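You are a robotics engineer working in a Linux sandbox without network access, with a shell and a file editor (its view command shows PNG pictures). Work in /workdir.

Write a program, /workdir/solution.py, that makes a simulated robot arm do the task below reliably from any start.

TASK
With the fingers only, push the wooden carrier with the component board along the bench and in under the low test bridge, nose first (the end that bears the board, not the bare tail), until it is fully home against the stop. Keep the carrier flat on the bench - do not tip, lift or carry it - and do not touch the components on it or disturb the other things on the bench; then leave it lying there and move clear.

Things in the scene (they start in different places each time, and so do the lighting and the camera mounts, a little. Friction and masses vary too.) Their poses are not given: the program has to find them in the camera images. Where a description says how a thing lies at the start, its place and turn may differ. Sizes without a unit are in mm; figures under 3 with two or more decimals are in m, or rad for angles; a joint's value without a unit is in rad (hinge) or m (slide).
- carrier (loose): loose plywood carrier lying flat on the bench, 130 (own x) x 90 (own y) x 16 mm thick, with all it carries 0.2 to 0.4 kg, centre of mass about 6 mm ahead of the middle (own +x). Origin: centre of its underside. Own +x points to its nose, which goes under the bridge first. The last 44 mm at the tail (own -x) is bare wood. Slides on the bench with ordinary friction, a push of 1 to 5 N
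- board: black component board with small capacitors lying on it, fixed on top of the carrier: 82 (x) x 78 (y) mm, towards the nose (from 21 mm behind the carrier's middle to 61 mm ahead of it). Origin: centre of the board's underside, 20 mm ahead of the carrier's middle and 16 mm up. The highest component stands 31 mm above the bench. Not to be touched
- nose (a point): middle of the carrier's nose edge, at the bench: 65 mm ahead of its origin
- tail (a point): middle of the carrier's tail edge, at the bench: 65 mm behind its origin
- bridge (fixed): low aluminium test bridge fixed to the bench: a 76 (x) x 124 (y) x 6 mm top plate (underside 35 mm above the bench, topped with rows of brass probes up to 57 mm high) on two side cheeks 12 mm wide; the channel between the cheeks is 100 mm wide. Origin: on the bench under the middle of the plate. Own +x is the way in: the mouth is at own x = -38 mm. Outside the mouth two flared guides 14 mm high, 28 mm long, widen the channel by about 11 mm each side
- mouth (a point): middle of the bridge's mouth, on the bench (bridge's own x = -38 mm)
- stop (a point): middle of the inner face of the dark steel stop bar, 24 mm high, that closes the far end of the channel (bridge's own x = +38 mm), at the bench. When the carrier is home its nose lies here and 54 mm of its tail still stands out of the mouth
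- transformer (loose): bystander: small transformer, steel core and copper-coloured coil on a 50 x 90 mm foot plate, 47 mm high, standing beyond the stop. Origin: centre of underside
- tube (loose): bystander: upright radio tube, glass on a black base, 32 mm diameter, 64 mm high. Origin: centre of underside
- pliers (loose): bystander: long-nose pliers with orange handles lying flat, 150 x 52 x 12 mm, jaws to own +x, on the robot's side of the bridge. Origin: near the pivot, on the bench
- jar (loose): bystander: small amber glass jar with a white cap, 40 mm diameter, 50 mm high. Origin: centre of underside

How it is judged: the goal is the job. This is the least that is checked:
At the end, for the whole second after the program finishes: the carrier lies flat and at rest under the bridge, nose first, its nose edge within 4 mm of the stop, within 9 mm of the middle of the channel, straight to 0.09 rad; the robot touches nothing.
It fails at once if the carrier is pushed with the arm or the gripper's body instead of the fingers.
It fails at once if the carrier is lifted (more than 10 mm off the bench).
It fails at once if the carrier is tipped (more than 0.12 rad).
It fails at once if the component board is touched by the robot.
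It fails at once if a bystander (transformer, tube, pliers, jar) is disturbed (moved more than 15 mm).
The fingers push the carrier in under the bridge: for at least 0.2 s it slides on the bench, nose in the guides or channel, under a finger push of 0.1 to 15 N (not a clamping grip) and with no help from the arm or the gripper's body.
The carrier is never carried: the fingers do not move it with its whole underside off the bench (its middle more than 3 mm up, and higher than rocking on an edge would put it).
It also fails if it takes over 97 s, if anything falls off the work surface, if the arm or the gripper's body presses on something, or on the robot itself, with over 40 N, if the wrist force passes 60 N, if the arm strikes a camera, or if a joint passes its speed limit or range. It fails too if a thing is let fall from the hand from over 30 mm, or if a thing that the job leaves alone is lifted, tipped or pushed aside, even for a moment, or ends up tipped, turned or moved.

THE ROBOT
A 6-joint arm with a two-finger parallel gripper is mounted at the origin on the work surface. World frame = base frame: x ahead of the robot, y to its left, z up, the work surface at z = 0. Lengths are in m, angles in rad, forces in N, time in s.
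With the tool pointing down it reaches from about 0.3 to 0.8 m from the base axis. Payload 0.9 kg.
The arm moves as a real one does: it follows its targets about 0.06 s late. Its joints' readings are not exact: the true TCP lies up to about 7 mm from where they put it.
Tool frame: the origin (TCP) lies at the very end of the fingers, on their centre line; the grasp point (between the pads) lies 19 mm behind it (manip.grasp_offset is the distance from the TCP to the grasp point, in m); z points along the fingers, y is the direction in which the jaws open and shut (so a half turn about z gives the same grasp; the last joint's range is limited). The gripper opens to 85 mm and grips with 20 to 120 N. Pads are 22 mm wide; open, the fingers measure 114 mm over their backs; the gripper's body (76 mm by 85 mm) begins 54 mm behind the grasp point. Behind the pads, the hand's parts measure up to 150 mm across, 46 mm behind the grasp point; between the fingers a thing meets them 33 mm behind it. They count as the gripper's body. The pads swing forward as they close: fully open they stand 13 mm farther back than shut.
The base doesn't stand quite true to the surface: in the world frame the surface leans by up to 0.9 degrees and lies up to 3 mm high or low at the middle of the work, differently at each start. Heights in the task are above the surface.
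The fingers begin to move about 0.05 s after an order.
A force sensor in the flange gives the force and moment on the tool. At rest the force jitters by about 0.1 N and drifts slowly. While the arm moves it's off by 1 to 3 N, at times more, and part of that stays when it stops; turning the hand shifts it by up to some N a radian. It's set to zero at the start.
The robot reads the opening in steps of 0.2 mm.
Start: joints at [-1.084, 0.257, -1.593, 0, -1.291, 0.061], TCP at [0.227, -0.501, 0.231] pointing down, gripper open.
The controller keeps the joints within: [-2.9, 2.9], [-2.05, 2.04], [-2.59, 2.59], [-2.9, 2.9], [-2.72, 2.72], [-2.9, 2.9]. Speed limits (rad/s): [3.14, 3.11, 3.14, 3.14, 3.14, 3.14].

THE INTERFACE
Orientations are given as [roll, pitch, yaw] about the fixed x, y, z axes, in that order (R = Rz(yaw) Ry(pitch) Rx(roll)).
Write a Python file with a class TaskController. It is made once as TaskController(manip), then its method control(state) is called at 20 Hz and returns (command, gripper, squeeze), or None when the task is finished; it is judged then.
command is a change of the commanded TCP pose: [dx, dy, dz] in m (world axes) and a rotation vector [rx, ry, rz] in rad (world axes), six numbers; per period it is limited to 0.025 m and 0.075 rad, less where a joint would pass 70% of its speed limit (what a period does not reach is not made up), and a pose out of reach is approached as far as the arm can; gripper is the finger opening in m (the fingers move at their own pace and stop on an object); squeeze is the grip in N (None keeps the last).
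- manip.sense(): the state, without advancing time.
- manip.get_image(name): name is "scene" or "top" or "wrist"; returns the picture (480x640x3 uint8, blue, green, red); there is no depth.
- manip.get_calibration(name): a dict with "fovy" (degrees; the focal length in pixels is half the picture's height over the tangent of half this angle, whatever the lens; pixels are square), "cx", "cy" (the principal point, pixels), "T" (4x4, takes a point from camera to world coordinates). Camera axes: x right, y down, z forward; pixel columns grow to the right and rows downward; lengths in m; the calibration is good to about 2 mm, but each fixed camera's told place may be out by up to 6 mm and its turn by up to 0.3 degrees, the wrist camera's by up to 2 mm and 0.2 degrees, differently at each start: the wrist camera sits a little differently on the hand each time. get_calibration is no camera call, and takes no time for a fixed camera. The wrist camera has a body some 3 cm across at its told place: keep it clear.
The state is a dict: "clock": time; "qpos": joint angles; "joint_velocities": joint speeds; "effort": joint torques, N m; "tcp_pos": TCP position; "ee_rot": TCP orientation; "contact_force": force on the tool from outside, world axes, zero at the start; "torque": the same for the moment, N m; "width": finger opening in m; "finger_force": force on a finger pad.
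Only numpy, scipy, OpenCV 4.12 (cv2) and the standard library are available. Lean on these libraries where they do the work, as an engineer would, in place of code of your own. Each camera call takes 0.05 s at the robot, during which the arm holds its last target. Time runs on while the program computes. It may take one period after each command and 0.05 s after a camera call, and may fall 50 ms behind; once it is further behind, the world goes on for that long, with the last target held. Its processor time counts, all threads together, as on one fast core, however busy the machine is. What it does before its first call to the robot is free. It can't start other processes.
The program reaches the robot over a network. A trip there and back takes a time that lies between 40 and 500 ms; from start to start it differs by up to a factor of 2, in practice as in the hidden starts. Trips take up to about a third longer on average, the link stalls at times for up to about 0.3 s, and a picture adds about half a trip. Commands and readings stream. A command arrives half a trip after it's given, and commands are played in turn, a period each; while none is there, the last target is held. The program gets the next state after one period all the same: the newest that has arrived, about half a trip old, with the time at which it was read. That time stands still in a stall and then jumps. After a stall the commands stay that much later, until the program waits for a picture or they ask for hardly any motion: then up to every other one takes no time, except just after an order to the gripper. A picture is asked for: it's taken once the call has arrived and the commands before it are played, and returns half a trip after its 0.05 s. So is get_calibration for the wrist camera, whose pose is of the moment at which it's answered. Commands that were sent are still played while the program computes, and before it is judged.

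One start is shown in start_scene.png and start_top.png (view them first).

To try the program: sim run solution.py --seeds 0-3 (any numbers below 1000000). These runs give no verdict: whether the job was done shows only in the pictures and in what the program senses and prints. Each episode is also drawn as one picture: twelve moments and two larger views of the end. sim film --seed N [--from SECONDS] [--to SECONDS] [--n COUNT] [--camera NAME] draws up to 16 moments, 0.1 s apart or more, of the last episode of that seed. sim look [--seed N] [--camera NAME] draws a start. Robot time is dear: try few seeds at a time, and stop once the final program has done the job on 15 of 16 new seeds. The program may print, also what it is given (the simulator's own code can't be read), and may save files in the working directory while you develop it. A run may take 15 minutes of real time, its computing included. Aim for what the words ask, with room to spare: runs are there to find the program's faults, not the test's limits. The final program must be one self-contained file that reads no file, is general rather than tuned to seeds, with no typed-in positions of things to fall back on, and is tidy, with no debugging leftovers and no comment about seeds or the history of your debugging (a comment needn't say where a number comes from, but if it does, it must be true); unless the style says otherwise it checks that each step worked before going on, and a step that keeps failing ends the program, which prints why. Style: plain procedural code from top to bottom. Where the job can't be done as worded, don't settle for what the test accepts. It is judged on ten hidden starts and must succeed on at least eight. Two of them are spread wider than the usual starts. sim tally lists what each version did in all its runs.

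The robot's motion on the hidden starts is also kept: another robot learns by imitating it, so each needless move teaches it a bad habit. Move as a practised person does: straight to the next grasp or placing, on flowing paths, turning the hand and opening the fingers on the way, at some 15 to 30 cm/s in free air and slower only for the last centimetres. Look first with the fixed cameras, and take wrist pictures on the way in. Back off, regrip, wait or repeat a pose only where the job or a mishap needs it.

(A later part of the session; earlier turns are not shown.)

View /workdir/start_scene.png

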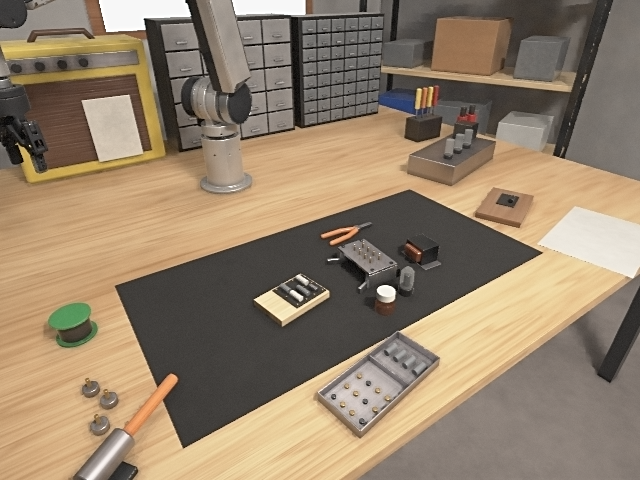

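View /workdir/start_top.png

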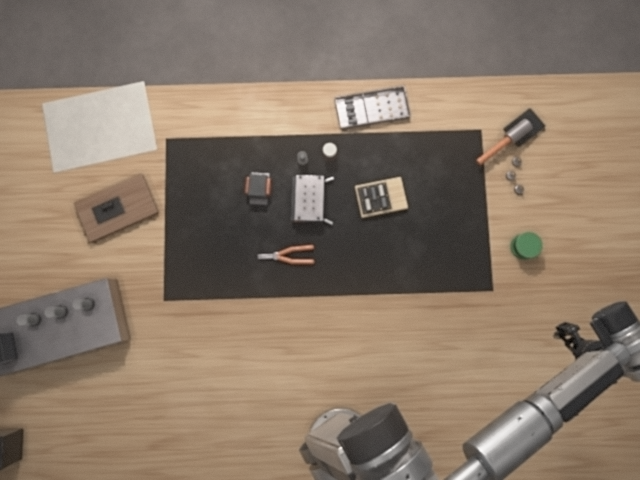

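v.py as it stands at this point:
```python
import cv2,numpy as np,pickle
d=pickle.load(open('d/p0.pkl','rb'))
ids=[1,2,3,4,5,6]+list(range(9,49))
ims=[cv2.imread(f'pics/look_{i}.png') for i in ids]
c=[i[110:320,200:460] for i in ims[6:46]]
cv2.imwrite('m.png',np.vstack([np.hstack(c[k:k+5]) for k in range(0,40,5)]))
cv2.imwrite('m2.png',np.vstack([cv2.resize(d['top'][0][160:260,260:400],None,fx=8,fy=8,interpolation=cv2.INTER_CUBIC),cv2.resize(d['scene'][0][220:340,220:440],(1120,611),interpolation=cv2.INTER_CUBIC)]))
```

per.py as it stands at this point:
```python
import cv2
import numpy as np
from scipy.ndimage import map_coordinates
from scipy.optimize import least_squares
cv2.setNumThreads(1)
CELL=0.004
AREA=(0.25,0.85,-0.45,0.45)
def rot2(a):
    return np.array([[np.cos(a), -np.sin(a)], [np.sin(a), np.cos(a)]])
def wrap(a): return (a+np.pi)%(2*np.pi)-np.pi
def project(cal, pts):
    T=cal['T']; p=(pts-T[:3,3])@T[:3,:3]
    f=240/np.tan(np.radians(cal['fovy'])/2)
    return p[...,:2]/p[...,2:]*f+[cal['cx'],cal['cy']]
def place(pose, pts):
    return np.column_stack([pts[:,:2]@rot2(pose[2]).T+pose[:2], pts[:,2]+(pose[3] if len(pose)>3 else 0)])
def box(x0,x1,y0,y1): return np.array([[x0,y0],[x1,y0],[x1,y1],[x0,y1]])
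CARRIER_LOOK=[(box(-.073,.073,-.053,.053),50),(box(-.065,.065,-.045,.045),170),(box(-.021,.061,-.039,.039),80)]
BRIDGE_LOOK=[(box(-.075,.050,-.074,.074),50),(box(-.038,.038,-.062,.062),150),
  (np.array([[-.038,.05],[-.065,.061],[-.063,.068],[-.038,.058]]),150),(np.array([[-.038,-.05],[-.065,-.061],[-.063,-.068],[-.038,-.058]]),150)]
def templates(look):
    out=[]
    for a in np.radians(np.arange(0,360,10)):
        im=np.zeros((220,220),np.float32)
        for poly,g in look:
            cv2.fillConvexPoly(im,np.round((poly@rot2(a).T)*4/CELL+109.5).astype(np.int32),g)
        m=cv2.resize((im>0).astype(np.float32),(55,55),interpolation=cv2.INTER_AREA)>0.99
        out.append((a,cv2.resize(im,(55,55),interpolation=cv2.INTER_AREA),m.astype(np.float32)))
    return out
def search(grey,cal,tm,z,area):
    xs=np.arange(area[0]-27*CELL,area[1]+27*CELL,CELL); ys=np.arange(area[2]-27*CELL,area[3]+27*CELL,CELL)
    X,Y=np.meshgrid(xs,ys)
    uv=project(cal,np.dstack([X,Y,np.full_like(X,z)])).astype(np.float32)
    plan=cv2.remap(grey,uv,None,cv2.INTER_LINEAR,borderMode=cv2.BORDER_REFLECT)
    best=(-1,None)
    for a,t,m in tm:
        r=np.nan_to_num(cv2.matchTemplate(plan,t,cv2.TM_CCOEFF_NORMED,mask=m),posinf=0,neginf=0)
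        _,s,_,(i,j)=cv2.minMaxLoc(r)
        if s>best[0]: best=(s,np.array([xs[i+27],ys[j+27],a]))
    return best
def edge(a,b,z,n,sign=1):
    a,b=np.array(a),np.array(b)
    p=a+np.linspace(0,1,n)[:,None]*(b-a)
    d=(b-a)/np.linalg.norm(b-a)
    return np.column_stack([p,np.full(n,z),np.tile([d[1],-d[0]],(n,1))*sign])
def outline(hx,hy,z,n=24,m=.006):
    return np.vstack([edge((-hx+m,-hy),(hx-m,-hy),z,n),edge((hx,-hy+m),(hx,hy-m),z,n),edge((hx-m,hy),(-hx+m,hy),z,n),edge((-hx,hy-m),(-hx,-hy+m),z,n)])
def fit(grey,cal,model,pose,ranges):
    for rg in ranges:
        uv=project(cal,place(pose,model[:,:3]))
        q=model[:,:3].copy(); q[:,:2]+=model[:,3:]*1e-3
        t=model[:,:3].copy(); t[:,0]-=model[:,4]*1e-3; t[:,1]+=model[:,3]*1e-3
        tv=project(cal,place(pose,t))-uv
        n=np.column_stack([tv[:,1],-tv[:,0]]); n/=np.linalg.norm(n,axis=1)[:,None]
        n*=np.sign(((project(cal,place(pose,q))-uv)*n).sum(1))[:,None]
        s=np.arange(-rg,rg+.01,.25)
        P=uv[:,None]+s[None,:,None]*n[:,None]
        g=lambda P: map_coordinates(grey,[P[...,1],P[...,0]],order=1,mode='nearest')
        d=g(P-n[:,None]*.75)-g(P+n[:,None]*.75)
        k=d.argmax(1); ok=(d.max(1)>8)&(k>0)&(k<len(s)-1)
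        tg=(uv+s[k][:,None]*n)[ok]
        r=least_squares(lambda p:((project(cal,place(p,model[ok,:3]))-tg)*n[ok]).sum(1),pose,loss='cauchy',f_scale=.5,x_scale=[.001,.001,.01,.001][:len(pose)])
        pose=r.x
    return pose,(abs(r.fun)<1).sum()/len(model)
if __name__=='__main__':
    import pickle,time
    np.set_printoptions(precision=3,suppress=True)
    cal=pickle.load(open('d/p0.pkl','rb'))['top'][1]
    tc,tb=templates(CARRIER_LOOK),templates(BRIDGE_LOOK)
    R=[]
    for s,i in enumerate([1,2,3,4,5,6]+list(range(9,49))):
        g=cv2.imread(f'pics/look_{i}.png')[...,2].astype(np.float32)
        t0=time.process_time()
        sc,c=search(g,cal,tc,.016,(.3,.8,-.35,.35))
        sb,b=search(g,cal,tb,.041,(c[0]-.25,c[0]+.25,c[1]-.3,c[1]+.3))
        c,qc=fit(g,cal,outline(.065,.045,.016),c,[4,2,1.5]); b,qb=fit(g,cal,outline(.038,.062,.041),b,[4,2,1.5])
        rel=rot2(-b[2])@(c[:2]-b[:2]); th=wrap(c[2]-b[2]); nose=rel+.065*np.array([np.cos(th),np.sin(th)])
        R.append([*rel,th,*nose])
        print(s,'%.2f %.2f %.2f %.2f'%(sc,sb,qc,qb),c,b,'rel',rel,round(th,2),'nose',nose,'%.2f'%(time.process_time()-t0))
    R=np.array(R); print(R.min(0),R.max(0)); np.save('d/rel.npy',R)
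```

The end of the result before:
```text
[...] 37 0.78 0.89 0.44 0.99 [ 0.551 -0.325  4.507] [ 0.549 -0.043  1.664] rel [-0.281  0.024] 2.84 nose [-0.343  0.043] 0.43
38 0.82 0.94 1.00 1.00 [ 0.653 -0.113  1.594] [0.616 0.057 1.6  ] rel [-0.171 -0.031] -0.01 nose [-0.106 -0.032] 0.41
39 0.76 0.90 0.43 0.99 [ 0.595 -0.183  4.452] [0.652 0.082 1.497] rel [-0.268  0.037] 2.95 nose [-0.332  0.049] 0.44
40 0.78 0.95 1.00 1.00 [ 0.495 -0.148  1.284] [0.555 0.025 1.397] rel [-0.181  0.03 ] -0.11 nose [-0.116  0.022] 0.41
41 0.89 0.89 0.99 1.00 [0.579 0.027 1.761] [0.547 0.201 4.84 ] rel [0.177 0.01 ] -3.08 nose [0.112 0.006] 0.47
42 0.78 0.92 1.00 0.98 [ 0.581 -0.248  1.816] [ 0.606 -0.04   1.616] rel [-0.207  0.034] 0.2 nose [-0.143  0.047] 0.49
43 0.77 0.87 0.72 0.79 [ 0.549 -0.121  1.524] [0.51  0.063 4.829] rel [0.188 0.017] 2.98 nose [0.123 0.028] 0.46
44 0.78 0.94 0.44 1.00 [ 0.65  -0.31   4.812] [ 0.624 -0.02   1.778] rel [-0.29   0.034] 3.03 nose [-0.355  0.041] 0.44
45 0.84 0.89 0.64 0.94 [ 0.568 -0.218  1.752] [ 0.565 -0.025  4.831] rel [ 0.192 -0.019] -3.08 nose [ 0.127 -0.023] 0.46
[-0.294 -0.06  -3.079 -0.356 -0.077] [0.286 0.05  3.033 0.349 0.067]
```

```bash
cd /workdir; python3 - <<'E'
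s=open('per.py').read()
s=s.replace("(box(-.021,.061,-.039,.039),80)","(box(-.021,.061,-.039,.039),50)")
s=s.replace("g=cv2.imread(f'pics/look_{i}.png')[...,2].astype(np.float32)","im=cv2.imread(f'pics/look_{i}.png').astype(np.float32); g=im[...,2].copy(); w=im[...,2]-im[...,0]")
s=s.replace("search(g,cal,tc,","search(w,cal,tc,").replace("search(g,cal,tb,","search(g,cal,tb[:18],")
s=s.replace("        rel=rot2","        if (b[:2]-c[:2])@rot2(b[2])[:,0]<0: b[2]=wrap(b[2]+np.pi)\n        rel=rot2").replace("[4,2,1.5]","[3,2,1.5]")
open('per.py','w').write(s)
E
python3 per.py
```

```text
0 0.87 0.90 0.84 0.97 [ 0.567 -0.082  1.541] [0.632 0.087 1.38 ] rel [-0.178  0.032] 0.16 nose [-0.113  0.043] 0.37
1 0.87 0.94 1.00 0.99 [ 0.633 -0.11   1.7  ] [0.591 0.082 1.764] rel [-0.196 -0.004] -0.06 nose [-0.131 -0.008] 0.34
2 0.87 0.92 1.00 0.99 [ 0.518 -0.089  1.071] [0.569 0.088 1.383] rel [-0.184  0.016] -0.31 nose [-0.122 -0.004] 0.35
3 0.86 0.94 1.00 1.00 [ 0.581 -0.138  1.333] [0.575 0.07  1.575] rel [-0.208 -0.005] -0.24 nose [-0.144 -0.021] 0.35
4 0.84 0.90 1.00 0.98 [ 0.578 -0.019  1.146] [0.605 0.162 1.378] rel [-0.183 -0.008] -0.23 nose [-0.12  -0.023] 0.34
5 0.85 0.88 1.00 1.00 [0.534 0.001 1.171] [0.544 0.211 1.485] rel [-0.21  -0.008] -0.31 nose [-0.148 -0.028] 0.32
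6 0.87 0.89 1.00 1.00 [ 0.468 -0.028  1.385] [0.488 0.14  1.505] rel [-0.169  0.009] -0.12 nose [-0.104  0.001] 0.34
7 0.84 0.91 1.00 1.00 [0.537 0.012 1.653] [0.592 0.206 1.426] rel [-0.2    0.026] 0.23 nose [-0.137  0.041] 0.35
8 0.86 0.91 0.91 0.98 [ 0.576 -0.047  1.567] [0.555 0.125 1.658] rel [-0.173 -0.005] -0.09 nose [-0.109 -0.011] 0.35
9 0.86 0.89 1.00 1.00 [ 0.644 -0.129  1.988] [0.65  0.052 1.698] rel [-0.178  0.029] 0.29 nose [-0.116  0.048] 0.35
10 0.85 0.94 1.00 0.99 [ 0.571 -0.131  1.632] [0.58  0.057 1.399] rel [-0.187 -0.024] 0.23 nose [-0.124 -0.009] 0.37
11 0.85 0.91 1.00 0.98 [ 0.588 -0.209  1.128] [ 0.655 -0.015  1.382] rel [-0.203  0.03 ] -0.25 nose [-0.141  0.013] 0.36
12 0.86 0.94 1.00 0.90 [0.601 0.03  1.155] [0.612 0.228 1.424] rel [-0.197 -0.019] -0.27 nose [-0.135 -0.036] 0.36
13 0.80 0.90 1.00 1.00 [ 0.45  -0.065  1.13 ] [0.5   0.139 1.476] rel [-0.208  0.03 ] -0.35 nose [-0.147  0.008] 0.34
14 0.84 0.90 1.00 1.00 [ 0.561 -0.04   1.839] [0.542 0.143 1.69 ] rel [-0.184  0.004] 0.15 nose [-0.12   0.013] 0.37
15 0.87 0.92 1.00 1.00 [ 0.563 -0.069  1.255] [0.577 0.118 1.366] rel [-0.186 -0.024] -0.11 nose [-0.121 -0.032] 0.36
16 0.87 0.90 1.00 1.00 [ 0.663 -0.163  1.77 ] [0.64  0.023 1.525] rel [-0.185 -0.032] 0.25 nose [-0.121 -0.016] 0.35
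17 0.86 0.89 1.00 0.96 [ 0.577 -0.275  1.563] [ 0.585 -0.073  1.486] rel [-0.202 -0.009] 0.08 nose [-0.138 -0.004] 0.36
18 0.87 0.92 1.00 1.00 [ 0.537 -0.067  1.426] [0.574 0.097 1.375] rel [-0.168  0.004] 0.05 nose [-0.103  0.008] 0.37
19 0.88 0.92 1.00 0.99 [0.515 0.056 1.413] [0.566 0.248 1.39 ] rel [-0.198  0.016] 0.02 nose [-0.133  0.017] 0.37
20 0.86 0.94 1.00 0.96 [ 0.606 -0.167  1.913] [0.576 0.025 1.58 ] rel [-0.192 -0.028] 0.33 nose [-0.131 -0.007] 0.37
21 0.84 0.91 1.00 1.00 [ 0.59  -0.052  1.144] [0.653 0.126 1.426] rel [-0.185  0.036] -0.28 nose [-0.122  0.018] 0.34
22 0.87 0.91 0.71 0.99 [ 0.642 -0.184  1.875] [0.665 0.014 1.637] rel [-0.196  0.036] 0.24 nose [-0.133  0.051] 0.36
23 0.87 0.89 1.00 0.99 [ 0.633 -0.151  1.187] [0.69  0.022 1.384] rel [-0.181  0.024] -0.2 nose [-0.117  0.011] 0.35
24 0.88 0.90 1.00 1.00 [ 0.616 -0.255  1.25 ] [ 0.626 -0.068  1.55 ] rel [-0.187  0.006] -0.3 nose [-0.125 -0.013] 0.33
25 0.86 0.89 1.00 0.99 [ 0.627 -0.316  1.737] [ 0.612 -0.105  1.542] rel [-0.21 -0.02] 0.19 nose [-0.147 -0.008] 0.36
26 0.87 0.93 0.99 1.00 [ 0.643 -0.218  1.392] [ 0.636 -0.045  1.627] rel [-0.174  0.003] -0.24 nose [-0.11  -0.012] 0.35
27 0.87 0.91 1.00 1.00 [ 0.491 -0.05   1.259] [0.527 0.117 1.471] rel [-0.17  0.02] -0.21 nose [-0.106  0.006] 0.37
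28 0.86 0.90 1.00 1.00 [ 0.555 -0.147  1.685] [0.586 0.06  1.366] rel [-0.209 -0.012] 0.32 nose [-0.147  0.008] 0.35
29 0.89 0.90 0.76 0.97 [ 0.602 -0.132  1.41 ] [0.585 0.078 1.493] rel [-0.208 -0.033] -0.08 nose [-0.143 -0.038] 0.37
30 0.86 0.92 1.00 1.00 [ 0.638 -0.016  1.357] [0.653 0.164 1.631] rel [-0.179  0.026] -0.27 nose [-0.116  0.008] 0.35
31 0.84 0.92 1.00 1.00 [ 0.633 -0.249  1.305] [ 0.611 -0.07   1.534] rel [-0.178 -0.029] -0.23 nose [-0.115 -0.044] 0.35
32 0.85 0.90 0.76 1.00 [ 0.463 -0.202  1.63 ] [ 0.506 -0.023  1.516] rel [-0.181  0.033] 0.11 nose [-0.117  0.041] 0.34
33 0.86 0.93 0.50 0.75 [ 0.52  -0.184  1.463] [0.531 0.007 1.439] rel [-0.19  -0.014] 0.02 nose [-0.125 -0.012] 0.32
34 0.86 0.94 1.00 0.99 [ 0.569 -0.077  1.883] [0.583 0.111 1.602] rel [-0.188  0.02 ] 0.28 nose [-0.126  0.038] 0.33
35 0.86 0.94 0.78 0.88 [ 0.542 -0.099  2.044] [0.47  0.102 1.758] rel [-0.212 -0.034] 0.29 nose [-0.15  -0.015] 0.35
36 0.87 0.87 1.00 0.99 [ 0.538 -0.13   1.771] [0.55  0.051 1.514] rel [-0.182  0.002] 0.26 nose [-0.119  0.018] 0.32
37 0.87 0.89 0.90 0.99 [ 0.569 -0.241  1.365] [ 0.549 -0.043  1.664] rel [-0.199 -0.001] -0.3 nose [-0.137 -0.021] 0.35
38 0.86 0.94 1.00 1.00 [ 0.653 -0.113  1.594] [0.616 0.057 1.6  ] rel [-0.171 -0.031] -0.01 nose [-0.106 -0.032] 0.36
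39 0.83 0.90 1.00 0.99 [ 0.617 -0.1    1.302] [0.652 0.082 1.497] rel [-0.184  0.021] -0.2 nose [-0.12   0.008] 0.35
40 0.86 0.95 1.00 1.00 [ 0.495 -0.148  1.284] [0.555 0.025 1.398] rel [-0.181  0.03 ] -0.11 nose [-0.116  0.022] 0.34
41 0.88 0.88 0.99 1.00 [0.579 0.027 1.761] [0.547 0.201 1.698] rel [-0.177 -0.01 ] 0.06 nose [-0.112 -0.006] 0.36
42 0.85 0.92 1.00 0.98 [ 0.581 -0.248  1.816] [ 0.606 -0.04   1.616] rel [-0.207  0.034] 0.2 nose [-0.143  0.047] 0.35
43 0.85 0.87 0.72 0.81 [ 0.549 -0.121  1.524] [0.508 0.063 1.689] rel [-0.188 -0.019] -0.16 nose [-0.124 -0.03 ] 0.37
44 0.85 0.94 1.00 1.00 [ 0.642 -0.224  1.665] [ 0.624 -0.02   1.779] rel [-0.204  0.025] -0.11 nose [-0.14   0.017] 0.36
45 0.89 0.88 0.64 0.93 [ 0.568 -0.218  1.752] [ 0.565 -0.025  1.688] rel [-0.192  0.019] 0.06 nose [-0.127  0.023] 0.32
[-0.212 -0.034 -0.346 -0.15  -0.044] [-0.168  0.036  0.333 -0.103  0.051]
```

```bash
cd /workdir; cat > probe1_body.py <<'E'
from scipy.spatial.transform import Rotation as Ro
import pickle
class TaskController:
    def __init__(s,m):
        s.m=m; s.log=[]; s.pics=[]; s.g=s.job(); s.tag=''
    def control(s,st):
        s.st=st
        if hasattr(s,'p'): s.log.append((s.tag,st,s.p.copy()))
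        r=next(s.g,None)
        if r is None: pickle.dump((s.log,s.pics),open('d/p1_%d.pkl'%(s.key),'wb'))
        return r
    def step(s,p):
        R=Ro.from_euler('xyz',[np.pi,0,p[3]]); c=np.r_[p[:3]-s.p[:3],(R*s.R.inv()).as_rotvec()]
        s.p=p.copy(); s.R=R
        return c,.06,None
    def go(s,p,T):
        a=s.p.copy(); n=int(T*20)
        for k in range(1,n+1):
            u=k/n; yield s.step(a+(p-a)*(u*u*(3-2*u)))
    def pic(s,name='wrist'):
        im=s.m.get_image(name); st=s.m.sense(); cal=s.m.get_calibration(name); s.pics.append((name,im,cal,st,s.p.copy(),s.m.sense())); return im,cal
    def job(s):
        s.p=np.r_[s.st['tcp_pos'],s.st['ee_rot'][2]]; s.R=Ro.from_euler('xyz',s.st['ee_rot'])
        im,cal=s.pic('top'); s.pic(); im=im.astype(np.float32); g=im[...,2].copy()
        _,c=search(im[...,2]-im[...,0],cal,templates(CARRIER_LOOK),.016,(.3,.8,-.35,.35))
        _,b=search(g,cal,templates(BRIDGE_LOOK)[:18],.041,(c[0]-.25,c[0]+.25,c[1]-.3,c[1]+.3))
        c,_=fit(g,cal,outline(.065,.045,.016),c,[3,2,1.5]); b,_=fit(g,cal,outline(.038,.062,.041),b,[3,2,1.5])
        s.key=int(c[0]*1000); print(c,b)
        u=rot2(c[2])[:,0]; t=c[:2]-u*.1
        yield from s.go(np.r_[t,.12,c[2]-np.pi],2.5); s.pic()
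        yield from s.go(np.r_[t,.07,c[2]-np.pi],.6); s.pic()
        yield from s.go(np.r_[t,.012,c[2]-np.pi],.6); yield from s.go(s.p,.5); s.pic()
        s.tag='down'; f0=s.st['contact_force'].copy()
        while s.st['contact_force'][2]-f0[2]<5: yield s.step(s.p-[0,0,.0002,0])
        yield from s.go(s.p,.7)
        s.tag='up'; yield from s.go(s.p+[0,0,.009,0],.5); yield from s.go(s.p,.5)
        s.tag='push'; v=rot2(b[2])[:,0]
        yield from s.go(np.r_[b[:2]-v*.16,s.p[2],b[2]-np.pi],2.5); s.pic()
        yield from s.go(np.r_[b[:2]-v*.118,s.p[2],b[2]-np.pi],1); s.pic()
        s.tag='seat'
        for k in range(140):
            if -(s.st['contact_force']-f0)[:2]@v>12: break
            yield s.step(s.p+np.r_[v*.00025,0,0])
        yield from s.go(s.p,1); s.pic(); s.tag='out'
        yield from s.go(s.p-np.r_[v*.015,0,0],.5)
        yield from s.go(s.p+[0,0,.11,0],1); s.pic(); s.pic('top'); s.pic('scene')
E
(sed '/^if __name__/,$d' per.py; cat probe1_body.py) > probe1.py; sim run probe1.py --seeds 1
```

```text
seed 1: ran (23.34 s, 0.33 s of it while the program computed)
  peaks (forces smoothed over 0.04 s; joint_speed as a share of its limit): {'wrist_N': 13.39, 'joint_speed': 0.22}
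  printed:
    [ 0.62757635 -0.09582942  1.69242058] [0.58854971 0.0987677  1.75291661]
seed 1 drawn, picture: /workdir/pics/film_2_1.png
1 run
```

View /workdir/pics/film_2_1.png

```bash
cd /workdir; cat > v.py <<'E'
import cv2,numpy as np,pickle,glob
from scipy.spatial.transform import Rotation as Ro
np.set_printoptions(precision=4,suppress=True,linewidth=200)
log,pics=pickle.load(open(glob.glob('d/p1_*')[0],'rb'))
c=[p[1] for p in pics[2:]]
cv2.imwrite('m.png',np.vstack([np.hstack(c[k:k+3]) for k in range(0,9,3)]))
for n,im,cal,st,p,st2 in pics:
    if n=='wrist':
        H=np.eye(4);H[:3,:3]=Ro.from_euler('xyz',st2['ee_rot']).as_matrix();H[:3,3]=st2['tcp_pos']
        X=np.linalg.inv(H)@cal['T']; print(st['clock'],st2['clock'],X[:3,3],Ro.from_matrix(X[:3,:3]).as_euler('xyz'),st['tcp_pos']-p[:3],st2['tcp_pos']-p[:3],cal['fovy'],cal['cx'],cal['cy'],st['width'])
for t,st,p in log:
    if t: print(t,'%.2f'%st['clock'],p[:3],st['tcp_pos'],st['contact_force'].round(1),st['torque'].round(2))
E
python3 v.py > o.txt; head -8 o.txt; grep down o.txt | tail -45|awk 'NR%2'; grep push o.txt | awk 'NR%3==0'; grep seat o.txt | tail -70 | awk 'NR%2'
```

View /workdir/m.png

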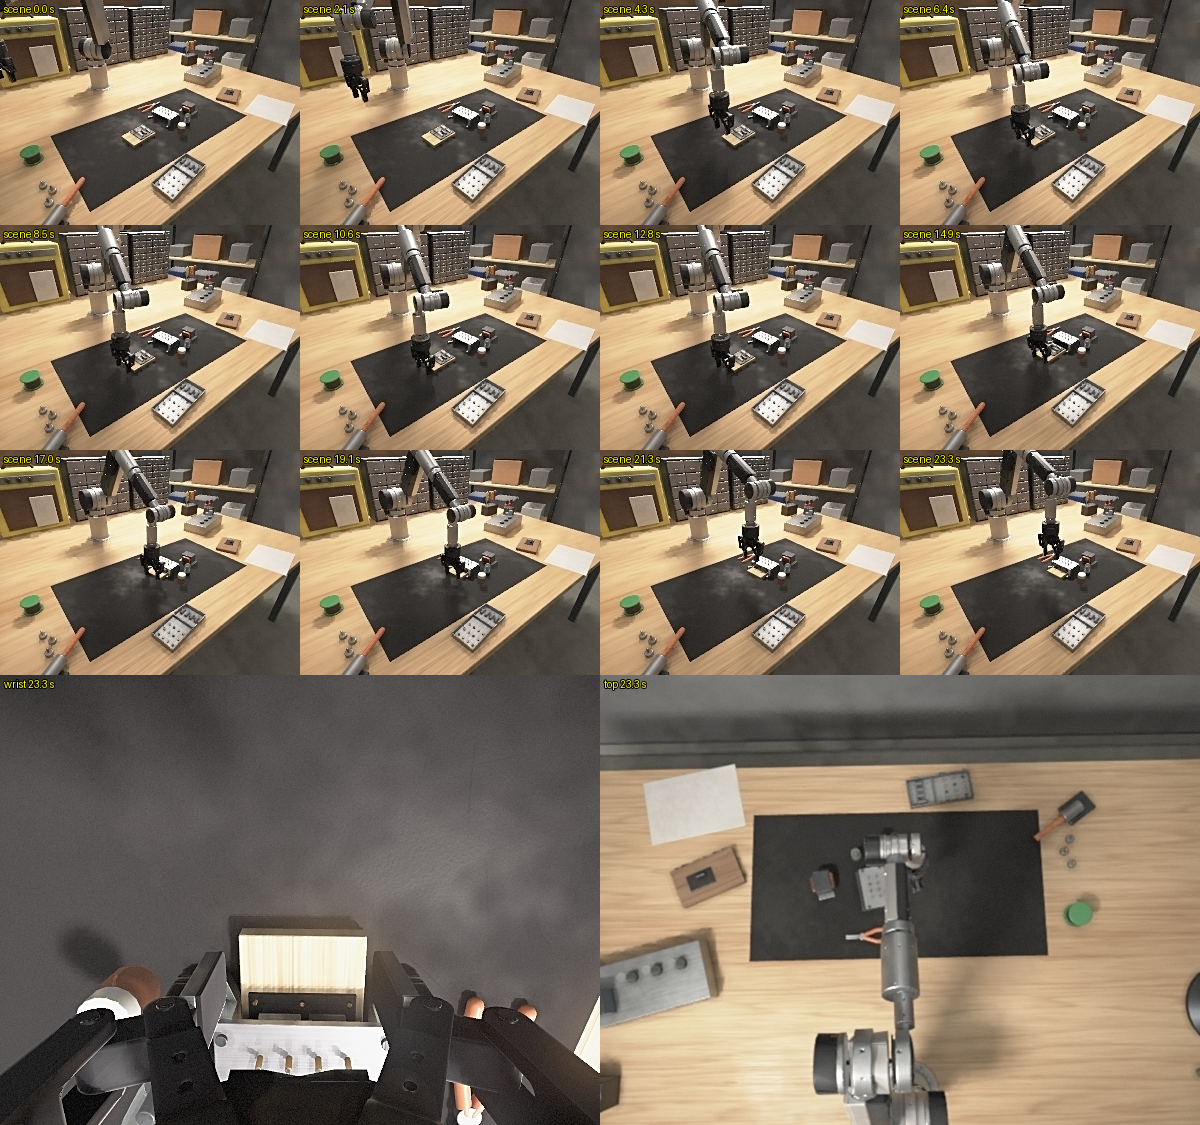

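```text
0.3167 0.4 [ 0.0675 -0.0004 -0.1423] [-0.2756  0.0001  1.5715] [ 0. -0.  0.] [-0. -0. -0.] 61.109022019089295 325.89129409332156 246.57035363759275 0.08536
3.4167 3.5 [ 0.0675 -0.0004 -0.1423] [-0.2756  0.0001  1.5715] [0.0001 0.0001 0.0004] [0.0001 0.0001 0.0004] 61.109022019089295 325.89129409332156 246.57035363759275 0.06006
4.2917 4.375 [ 0.0675 -0.0004 -0.1423] [-0.2756  0.0001  1.5715] [-0.0002  0.0001 -0.0005] [-0.0002  0.0001 -0.0006] 61.109022019089295 325.89129409332156 246.57035363759275 0.06006
5.6583 5.75 [ 0.0675 -0.0004 -0.1423] [-0.2756  0.0001  1.5715] [-0.0005  0.0002 -0.001 ] [-0.0004  0.0001 -0.0007] 61.109022019089295 325.89129409332156 246.57035363759275 0.06006
15.8833 15.975 [ 0.0675 -0.0004 -0.1423] [-0.2756  0.0001  1.5715] [ 0.0001 -0.0001  0.0005] [ 0.0001 -0.0001  0.0005] 61.109022019089295 325.89129409332156 246.57035363759275 0.06006
17.1583 17.25 [ 0.0675 -0.0004 -0.1423] [-0.2756  0.0001  1.5715] [0.     0.0001 0.0005] [0.     0.0001 0.0005] 61.109022019089295 325.89129409332156 246.57035363759275 0.06006
19.7833 19.8667 [ 0.0675 -0.0004 -0.1423] [-0.2756  0.0001  1.5715] [-0.     -0.0033  0.0005] [-0.     -0.0033  0.0005] 61.109022019089295 325.89129409332156 246.57035363759275 0.06006
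21.55 21.6417 [ 0.0675 -0.0004 -0.1423] [-0.2756  0.0001  1.5715] [ 0.0004 -0.0002  0.0012] [ 0.0004 -0.0002  0.0012] 61.109022019089295 325.89129409332156 246.57035363759275 0.06006
down 10.00 [ 0.6397 -0.1951 -0.005 ] [ 0.6398 -0.1955 -0.0039] [-1.4 -0.2  0.4] [-0.02  0.01 -0.02]
down 10.10 [ 0.6397 -0.1951 -0.0054] [ 0.6398 -0.1955 -0.0043] [-1.3 -0.3  0.5] [-0.02  0.02 -0.02]
down 10.20 [ 0.6397 -0.1951 -0.0058] [ 0.6398 -0.1955 -0.0047] [-0.7 -0.5  0.9] [-0.02  0.01 -0.01]
down 10.30 [ 0.6397 -0.1951 -0.0062] [ 0.6398 -0.1955 -0.0051] [-0.8 -0.5  0.6] [-0.    0.02 -0.02]
down 10.40 [ 0.6397 -0.1951 -0.0066] [ 0.6398 -0.1955 -0.0055] [-0.8 -0.3  0.7] [-0.02  0.01 -0.02]
down 10.50 [ 0.6397 -0.1951 -0.007 ] [ 0.6398 -0.1955 -0.0059] [-0.7 -0.2  0.9] [-0.02  0.01 -0.01]
down 10.60 [ 0.6397 -0.1951 -0.0074] [ 0.6398 -0.1955 -0.0063] [-0.4 -0.2  0.6] [-0.02  0.01 -0.01]
down 10.70 [ 0.6397 -0.1951 -0.0078] [ 0.6398 -0.1955 -0.0067] [-0.7 -0.2  0.7] [-0.01  0.   -0.01]
down 10.80 [ 0.6397 -0.1951 -0.0082] [ 0.6398 -0.1955 -0.0071] [-0.7 -0.4  0.7] [-0.02  0.01 -0.  ]
down 10.90 [ 0.6397 -0.1951 -0.0086] [ 0.6398 -0.1955 -0.0075] [-0.2 -0.2  0.8] [-0.01  0.01 -0.  ]
down 11.00 [ 0.6397 -0.1951 -0.009 ] [ 0.6398 -0.1955 -0.0079] [-0.4 -0.4  0.4] [-0.01  0.02 -0.  ]
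down 11.10 [ 0.6397 -0.1951 -0.0094] [ 0.6398 -0.1955 -0.0083] [-0.4 -0.1  0.5] [-0.01  0.01 -0.01]
down 11.20 [ 0.6397 -0.1951 -0.0098] [ 0.6398 -0.1955 -0.0087] [-0.4 -0.3  0.5] [-0.    0.01 -0.01]
down 11.30 [ 0.6397 -0.1951 -0.0102] [ 0.6398 -0.1955 -0.0091] [-0.7 -0.4  0.6] [-0.01  0.04 -0.01]
down 11.40 [ 0.6397 -0.1951 -0.0106] [ 0.6398 -0.1955 -0.0091] [-0.8 -0.3  4.2] [ 0.02  0.19 -0.02]
down 11.50 [ 0.6397 -0.1951 -0.011 ] [ 0.6398 -0.1955 -0.0092] [-1.5 -0.   7.6] [ 0.06  0.44 -0.02]
down 11.60 [ 0.6397 -0.1951 -0.011 ] [ 0.6398 -0.1955 -0.0092] [-2.1  0.4 10.3] [ 0.11  0.65 -0.03]
down 11.70 [ 0.6397 -0.1951 -0.011 ] [ 0.6398 -0.1955 -0.0092] [-2.2  0.1 10.9] [ 0.1   0.68 -0.03]
down 11.80 [ 0.6397 -0.1951 -0.011 ] [ 0.6398 -0.1955 -0.0092] [-2.2  0.1 10.7] [ 0.12  0.69 -0.04]
down 11.90 [ 0.6397 -0.1951 -0.011 ] [ 0.6398 -0.1955 -0.0092] [-2.2  0.4 10.8] [ 0.11  0.69 -0.04]
down 12.00 [ 0.6397 -0.1951 -0.011 ] [ 0.6398 -0.1955 -0.0092] [-2.  -0.  10.6] [ 0.11  0.68 -0.03]
down 12.10 [ 0.6397 -0.1951 -0.011 ] [ 0.6398 -0.1955 -0.0092] [-2.2  0.3 10.7] [ 0.11  0.69 -0.04]
down 12.20 [ 0.6397 -0.1951 -0.011 ] [ 0.6398 -0.1955 -0.0092] [-2.1  0.3 10.5] [ 0.12  0.69 -0.04]
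push 13.35 [ 0.6395 -0.1937 -0.002 ] [ 0.6391 -0.1954 -0.002 ] [-0.6 -0.2 -0.1] [-0.01  0.   -0.01]
push 13.50 [ 0.6388 -0.1897 -0.002 ] [ 0.6395 -0.1952 -0.0012] [-1.1 -0.2  0.1] [-0.03  0.02 -0.01]
push 13.65 [ 0.6378 -0.1834 -0.002 ] [ 0.6392 -0.1911 -0.0003] [-0.4 -0.6 -0.4] [-0.    0.01 -0.01]
push 13.80 [ 0.6365 -0.1753 -0.002 ] [ 0.638 -0.184 -0.001] [ 0.9 -2.3 -0.4] [-0.21 -0.16 -0.05]
push 13.95 [ 0.6349 -0.1656 -0.002 ] [ 0.6368 -0.1756 -0.001 ] [-1.  -2.   0.6] [-0.28 -0.04 -0.02]
push 14.10 [ 0.6332 -0.1548 -0.002 ] [ 0.6353 -0.1657 -0.001 ] [-0.7 -2.3  1.9] [-0.31 -0.05 -0.02]
push 14.25 [ 0.6313 -0.1431 -0.002 ] [ 0.6335 -0.1547 -0.001 ] [-0.4 -3.1  3.3] [-0.35 -0.08 -0.03]
push 14.40 [ 0.6293 -0.1309 -0.002 ] [ 0.6314 -0.1429 -0.0013] [-0.8 -2.4  2.3] [-0.32 -0.07 -0.02]
push 14.55 [ 0.6273 -0.1187 -0.002 ] [ 0.6294 -0.1307 -0.0013] [-0.5 -2.2  2. ] [-0.33 -0.07 -0.02]
push 14.70 [ 0.6253 -0.1066 -0.002 ] [ 0.6274 -0.1184 -0.0014] [ 0.3 -2.7  2.3] [-0.34 -0.07 -0.01]
push 14.85 [ 0.6235 -0.0952 -0.002 ] [ 0.6254 -0.1064 -0.0014] [-0.4 -1.8  2.6] [-0.31 -0.07 -0.02]
push 15.00 [ 0.6218 -0.0847 -0.002 ] [ 0.6235 -0.095  -0.0014] [ 0.3 -3.6  2.6] [-0.34 -0.07 -0.01]
push 15.15 [ 0.6203 -0.0755 -0.002 ] [ 0.6218 -0.0845 -0.0014] [-0.7 -3.3  2.2] [-0.34 -0.06 -0.02]
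push 15.30 [ 0.619 -0.068 -0.002] [ 0.6203 -0.0754 -0.0014] [-0.7 -2.1  1.7] [-0.33 -0.07 -0.02]
push 15.45 [ 0.6181 -0.0624 -0.002 ] [ 0.6191 -0.0679 -0.0014] [-0.1 -2.9  2.4] [-0.33 -0.07 -0.  ]
push 15.60 [ 0.6176 -0.0592 -0.002 ] [ 0.6182 -0.0625 -0.0014] [-0.7 -2.9  1.8] [-0.32 -0.06 -0.01]
push 16.02 [ 0.6175 -0.0583 -0.002 ] [ 0.6176 -0.0587 -0.0015] [-0.9 -2.2  1.7] [-0.31 -0.04 -0.03]
push 16.18 [ 0.6167 -0.0543 -0.002 ] [ 0.6176 -0.0586 -0.0015] [-1.1 -2.5  1.8] [-0.35 -0.04 -0.02]
push 16.32 [ 0.6154 -0.0469 -0.002 ] [ 0.6168 -0.0548 -0.0016] [-0.1 -2.1  1.8] [-0.34 -0.06 -0.02]
push 16.48 [ 0.6137 -0.0379 -0.002 ] [ 0.6153 -0.0469 -0.0016] [-0.8 -2.4  1. ] [-0.31 -0.06 -0.02]
push 16.62 [ 0.6121 -0.0289 -0.002 ] [ 0.6136 -0.0376 -0.0015] [-0.5 -1.9  1.8] [-0.29 -0.05 -0.01]
push 16.77 [ 0.6107 -0.0216 -0.002 ] [ 0.612  -0.0285 -0.0015] [ 0.  -2.5  0.8] [-0.26 -0.04 -0.01]
push 16.93 [ 0.61   -0.0176 -0.002 ] [ 0.6107 -0.0212 -0.0015] [-0.3 -2.   1. ] [-0.25 -0.03 -0.02]
seat 17.30 [ 0.6099 -0.017  -0.002 ] [ 0.61   -0.0172 -0.0015] [-0.8 -1.6  1.1] [-0.24 -0.   -0.01]
seat 17.40 [ 0.6098 -0.0165 -0.002 ] [ 0.61   -0.0172 -0.0015] [-0.6 -1.9  1.3] [-0.25  0.    0.01]
seat 17.50 [ 0.6097 -0.0161 -0.002 ] [ 0.6099 -0.0172 -0.0015] [-0.6 -2.1  1.1] [-0.29  0.03  0.04]
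seat 17.60 [ 0.6096 -0.0156 -0.002 ] [ 0.6099 -0.017  -0.0015] [-0.5 -2.2  1.8] [-0.32  0.04  0.03]
seat 17.70 [ 0.6095 -0.0151 -0.002 ] [ 0.6097 -0.0164 -0.0015] [-0.4 -1.5  0.6] [-0.27 -0.   -0.02]
seat 17.80 [ 0.6094 -0.0146 -0.002 ] [ 0.6096 -0.0157 -0.0015] [-0.8 -1.3  0.9] [-0.25 -0.01 -0.01]
seat 17.90 [ 0.6093 -0.0141 -0.002 ] [ 0.6095 -0.0151 -0.0015] [-0.3 -1.2  0.7] [-0.25 -0.02 -0.02]
seat 18.00 [ 0.6092 -0.0136 -0.002 ] [ 0.6094 -0.0145 -0.0015] [-0.6 -1.4  0.8] [-0.25 -0.   -0.02]
seat 18.10 [ 0.6092 -0.0131 -0.002 ] [ 0.6093 -0.0142 -0.0015] [-0.3 -4.7  0.5] [-0.83 -0.03 -0.03]
seat 18.20 [ 0.6091 -0.0126 -0.002 ] [ 0.6092 -0.0141 -0.0015] [-0.4 -6.7  0.8] [-1.15 -0.03 -0.05]
seat 18.30 [ 0.609  -0.0121 -0.002 ] [ 0.6091 -0.0141 -0.0015] [-0.3 -8.1  0.6] [-1.39 -0.03 -0.08]
seat 18.40 [ 0.6089 -0.0116 -0.002 ] [ 0.609  -0.014  -0.0015] [-0.4 -9.7  0.6] [-1.66 -0.02 -0.11]
seat 18.50 [ 0.6088 -0.0111 -0.002 ] [ 0.6089 -0.014  -0.0015] [ -0.7 -11.1   0.8] [-1.91 -0.06 -0.14]
seat 18.60 [ 0.6087 -0.0106 -0.002 ] [ 0.6088 -0.014  -0.0015] [ -0.7 -12.3   0.4] [-2.16 -0.05 -0.18]
seat 18.70 [ 0.6087 -0.0106 -0.002 ] [ 0.6087 -0.0139 -0.0015] [ -0.2 -13.7   0.4] [-2.41 -0.07 -0.21]
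seat 18.80 [ 0.6087 -0.0106 -0.002 ] [ 0.6087 -0.0139 -0.0015] [ -0.2 -14.3   0.1] [-2.45 -0.08 -0.23]
seat 18.90 [ 0.6087 -0.0106 -0.002 ] [ 0.6087 -0.0139 -0.0015] [ -0.1 -14.2   0.3] [-2.45 -0.09 -0.22]
seat 19.00 [ 0.6087 -0.0106 -0.002 ] [ 0.6087 -0.0139 -0.0015] [ -0.2 -14.1   0.1] [-2.44 -0.08 -0.23]
seat 19.10 [ 0.6087 -0.0106 -0.002 ] [ 0.6087 -0.0139 -0.0015] [ -0.2 -13.9   0.2] [-2.45 -0.08 -0.22]
seat 19.20 [ 0.6087 -0.0106 -0.002 ] [ 0.6087 -0.0139 -0.0015] [ -0.2 -14.2   0.3] [-2.45 -0.09 -0.22]
seat 19.30 [ 0.6087 -0.0106 -0.002 ] [ 0.6087 -0.0139 -0.0015] [ -0.3 -14.2   0.2] [-2.46 -0.09 -0.22]
seat 19.40 [ 0.6087 -0.0106 -0.002 ] [ 0.6087 -0.0139 -0.0015] [ -0.1 -14.1   0.1] [-2.45 -0.09 -0.22]
seat 19.50 [ 0.6087 -0.0106 -0.002 ] [ 0.6087 -0.0139 -0.0015] [ -0.4 -14.1   0.3] [-2.45 -0.08 -0.23]
seat 19.60 [ 0.6087 -0.0106 -0.002 ] [ 0.6087 -0.0139 -0.0015] [ -0.2 -14.2   0.3] [-2.45 -0.09 -0.22]
```

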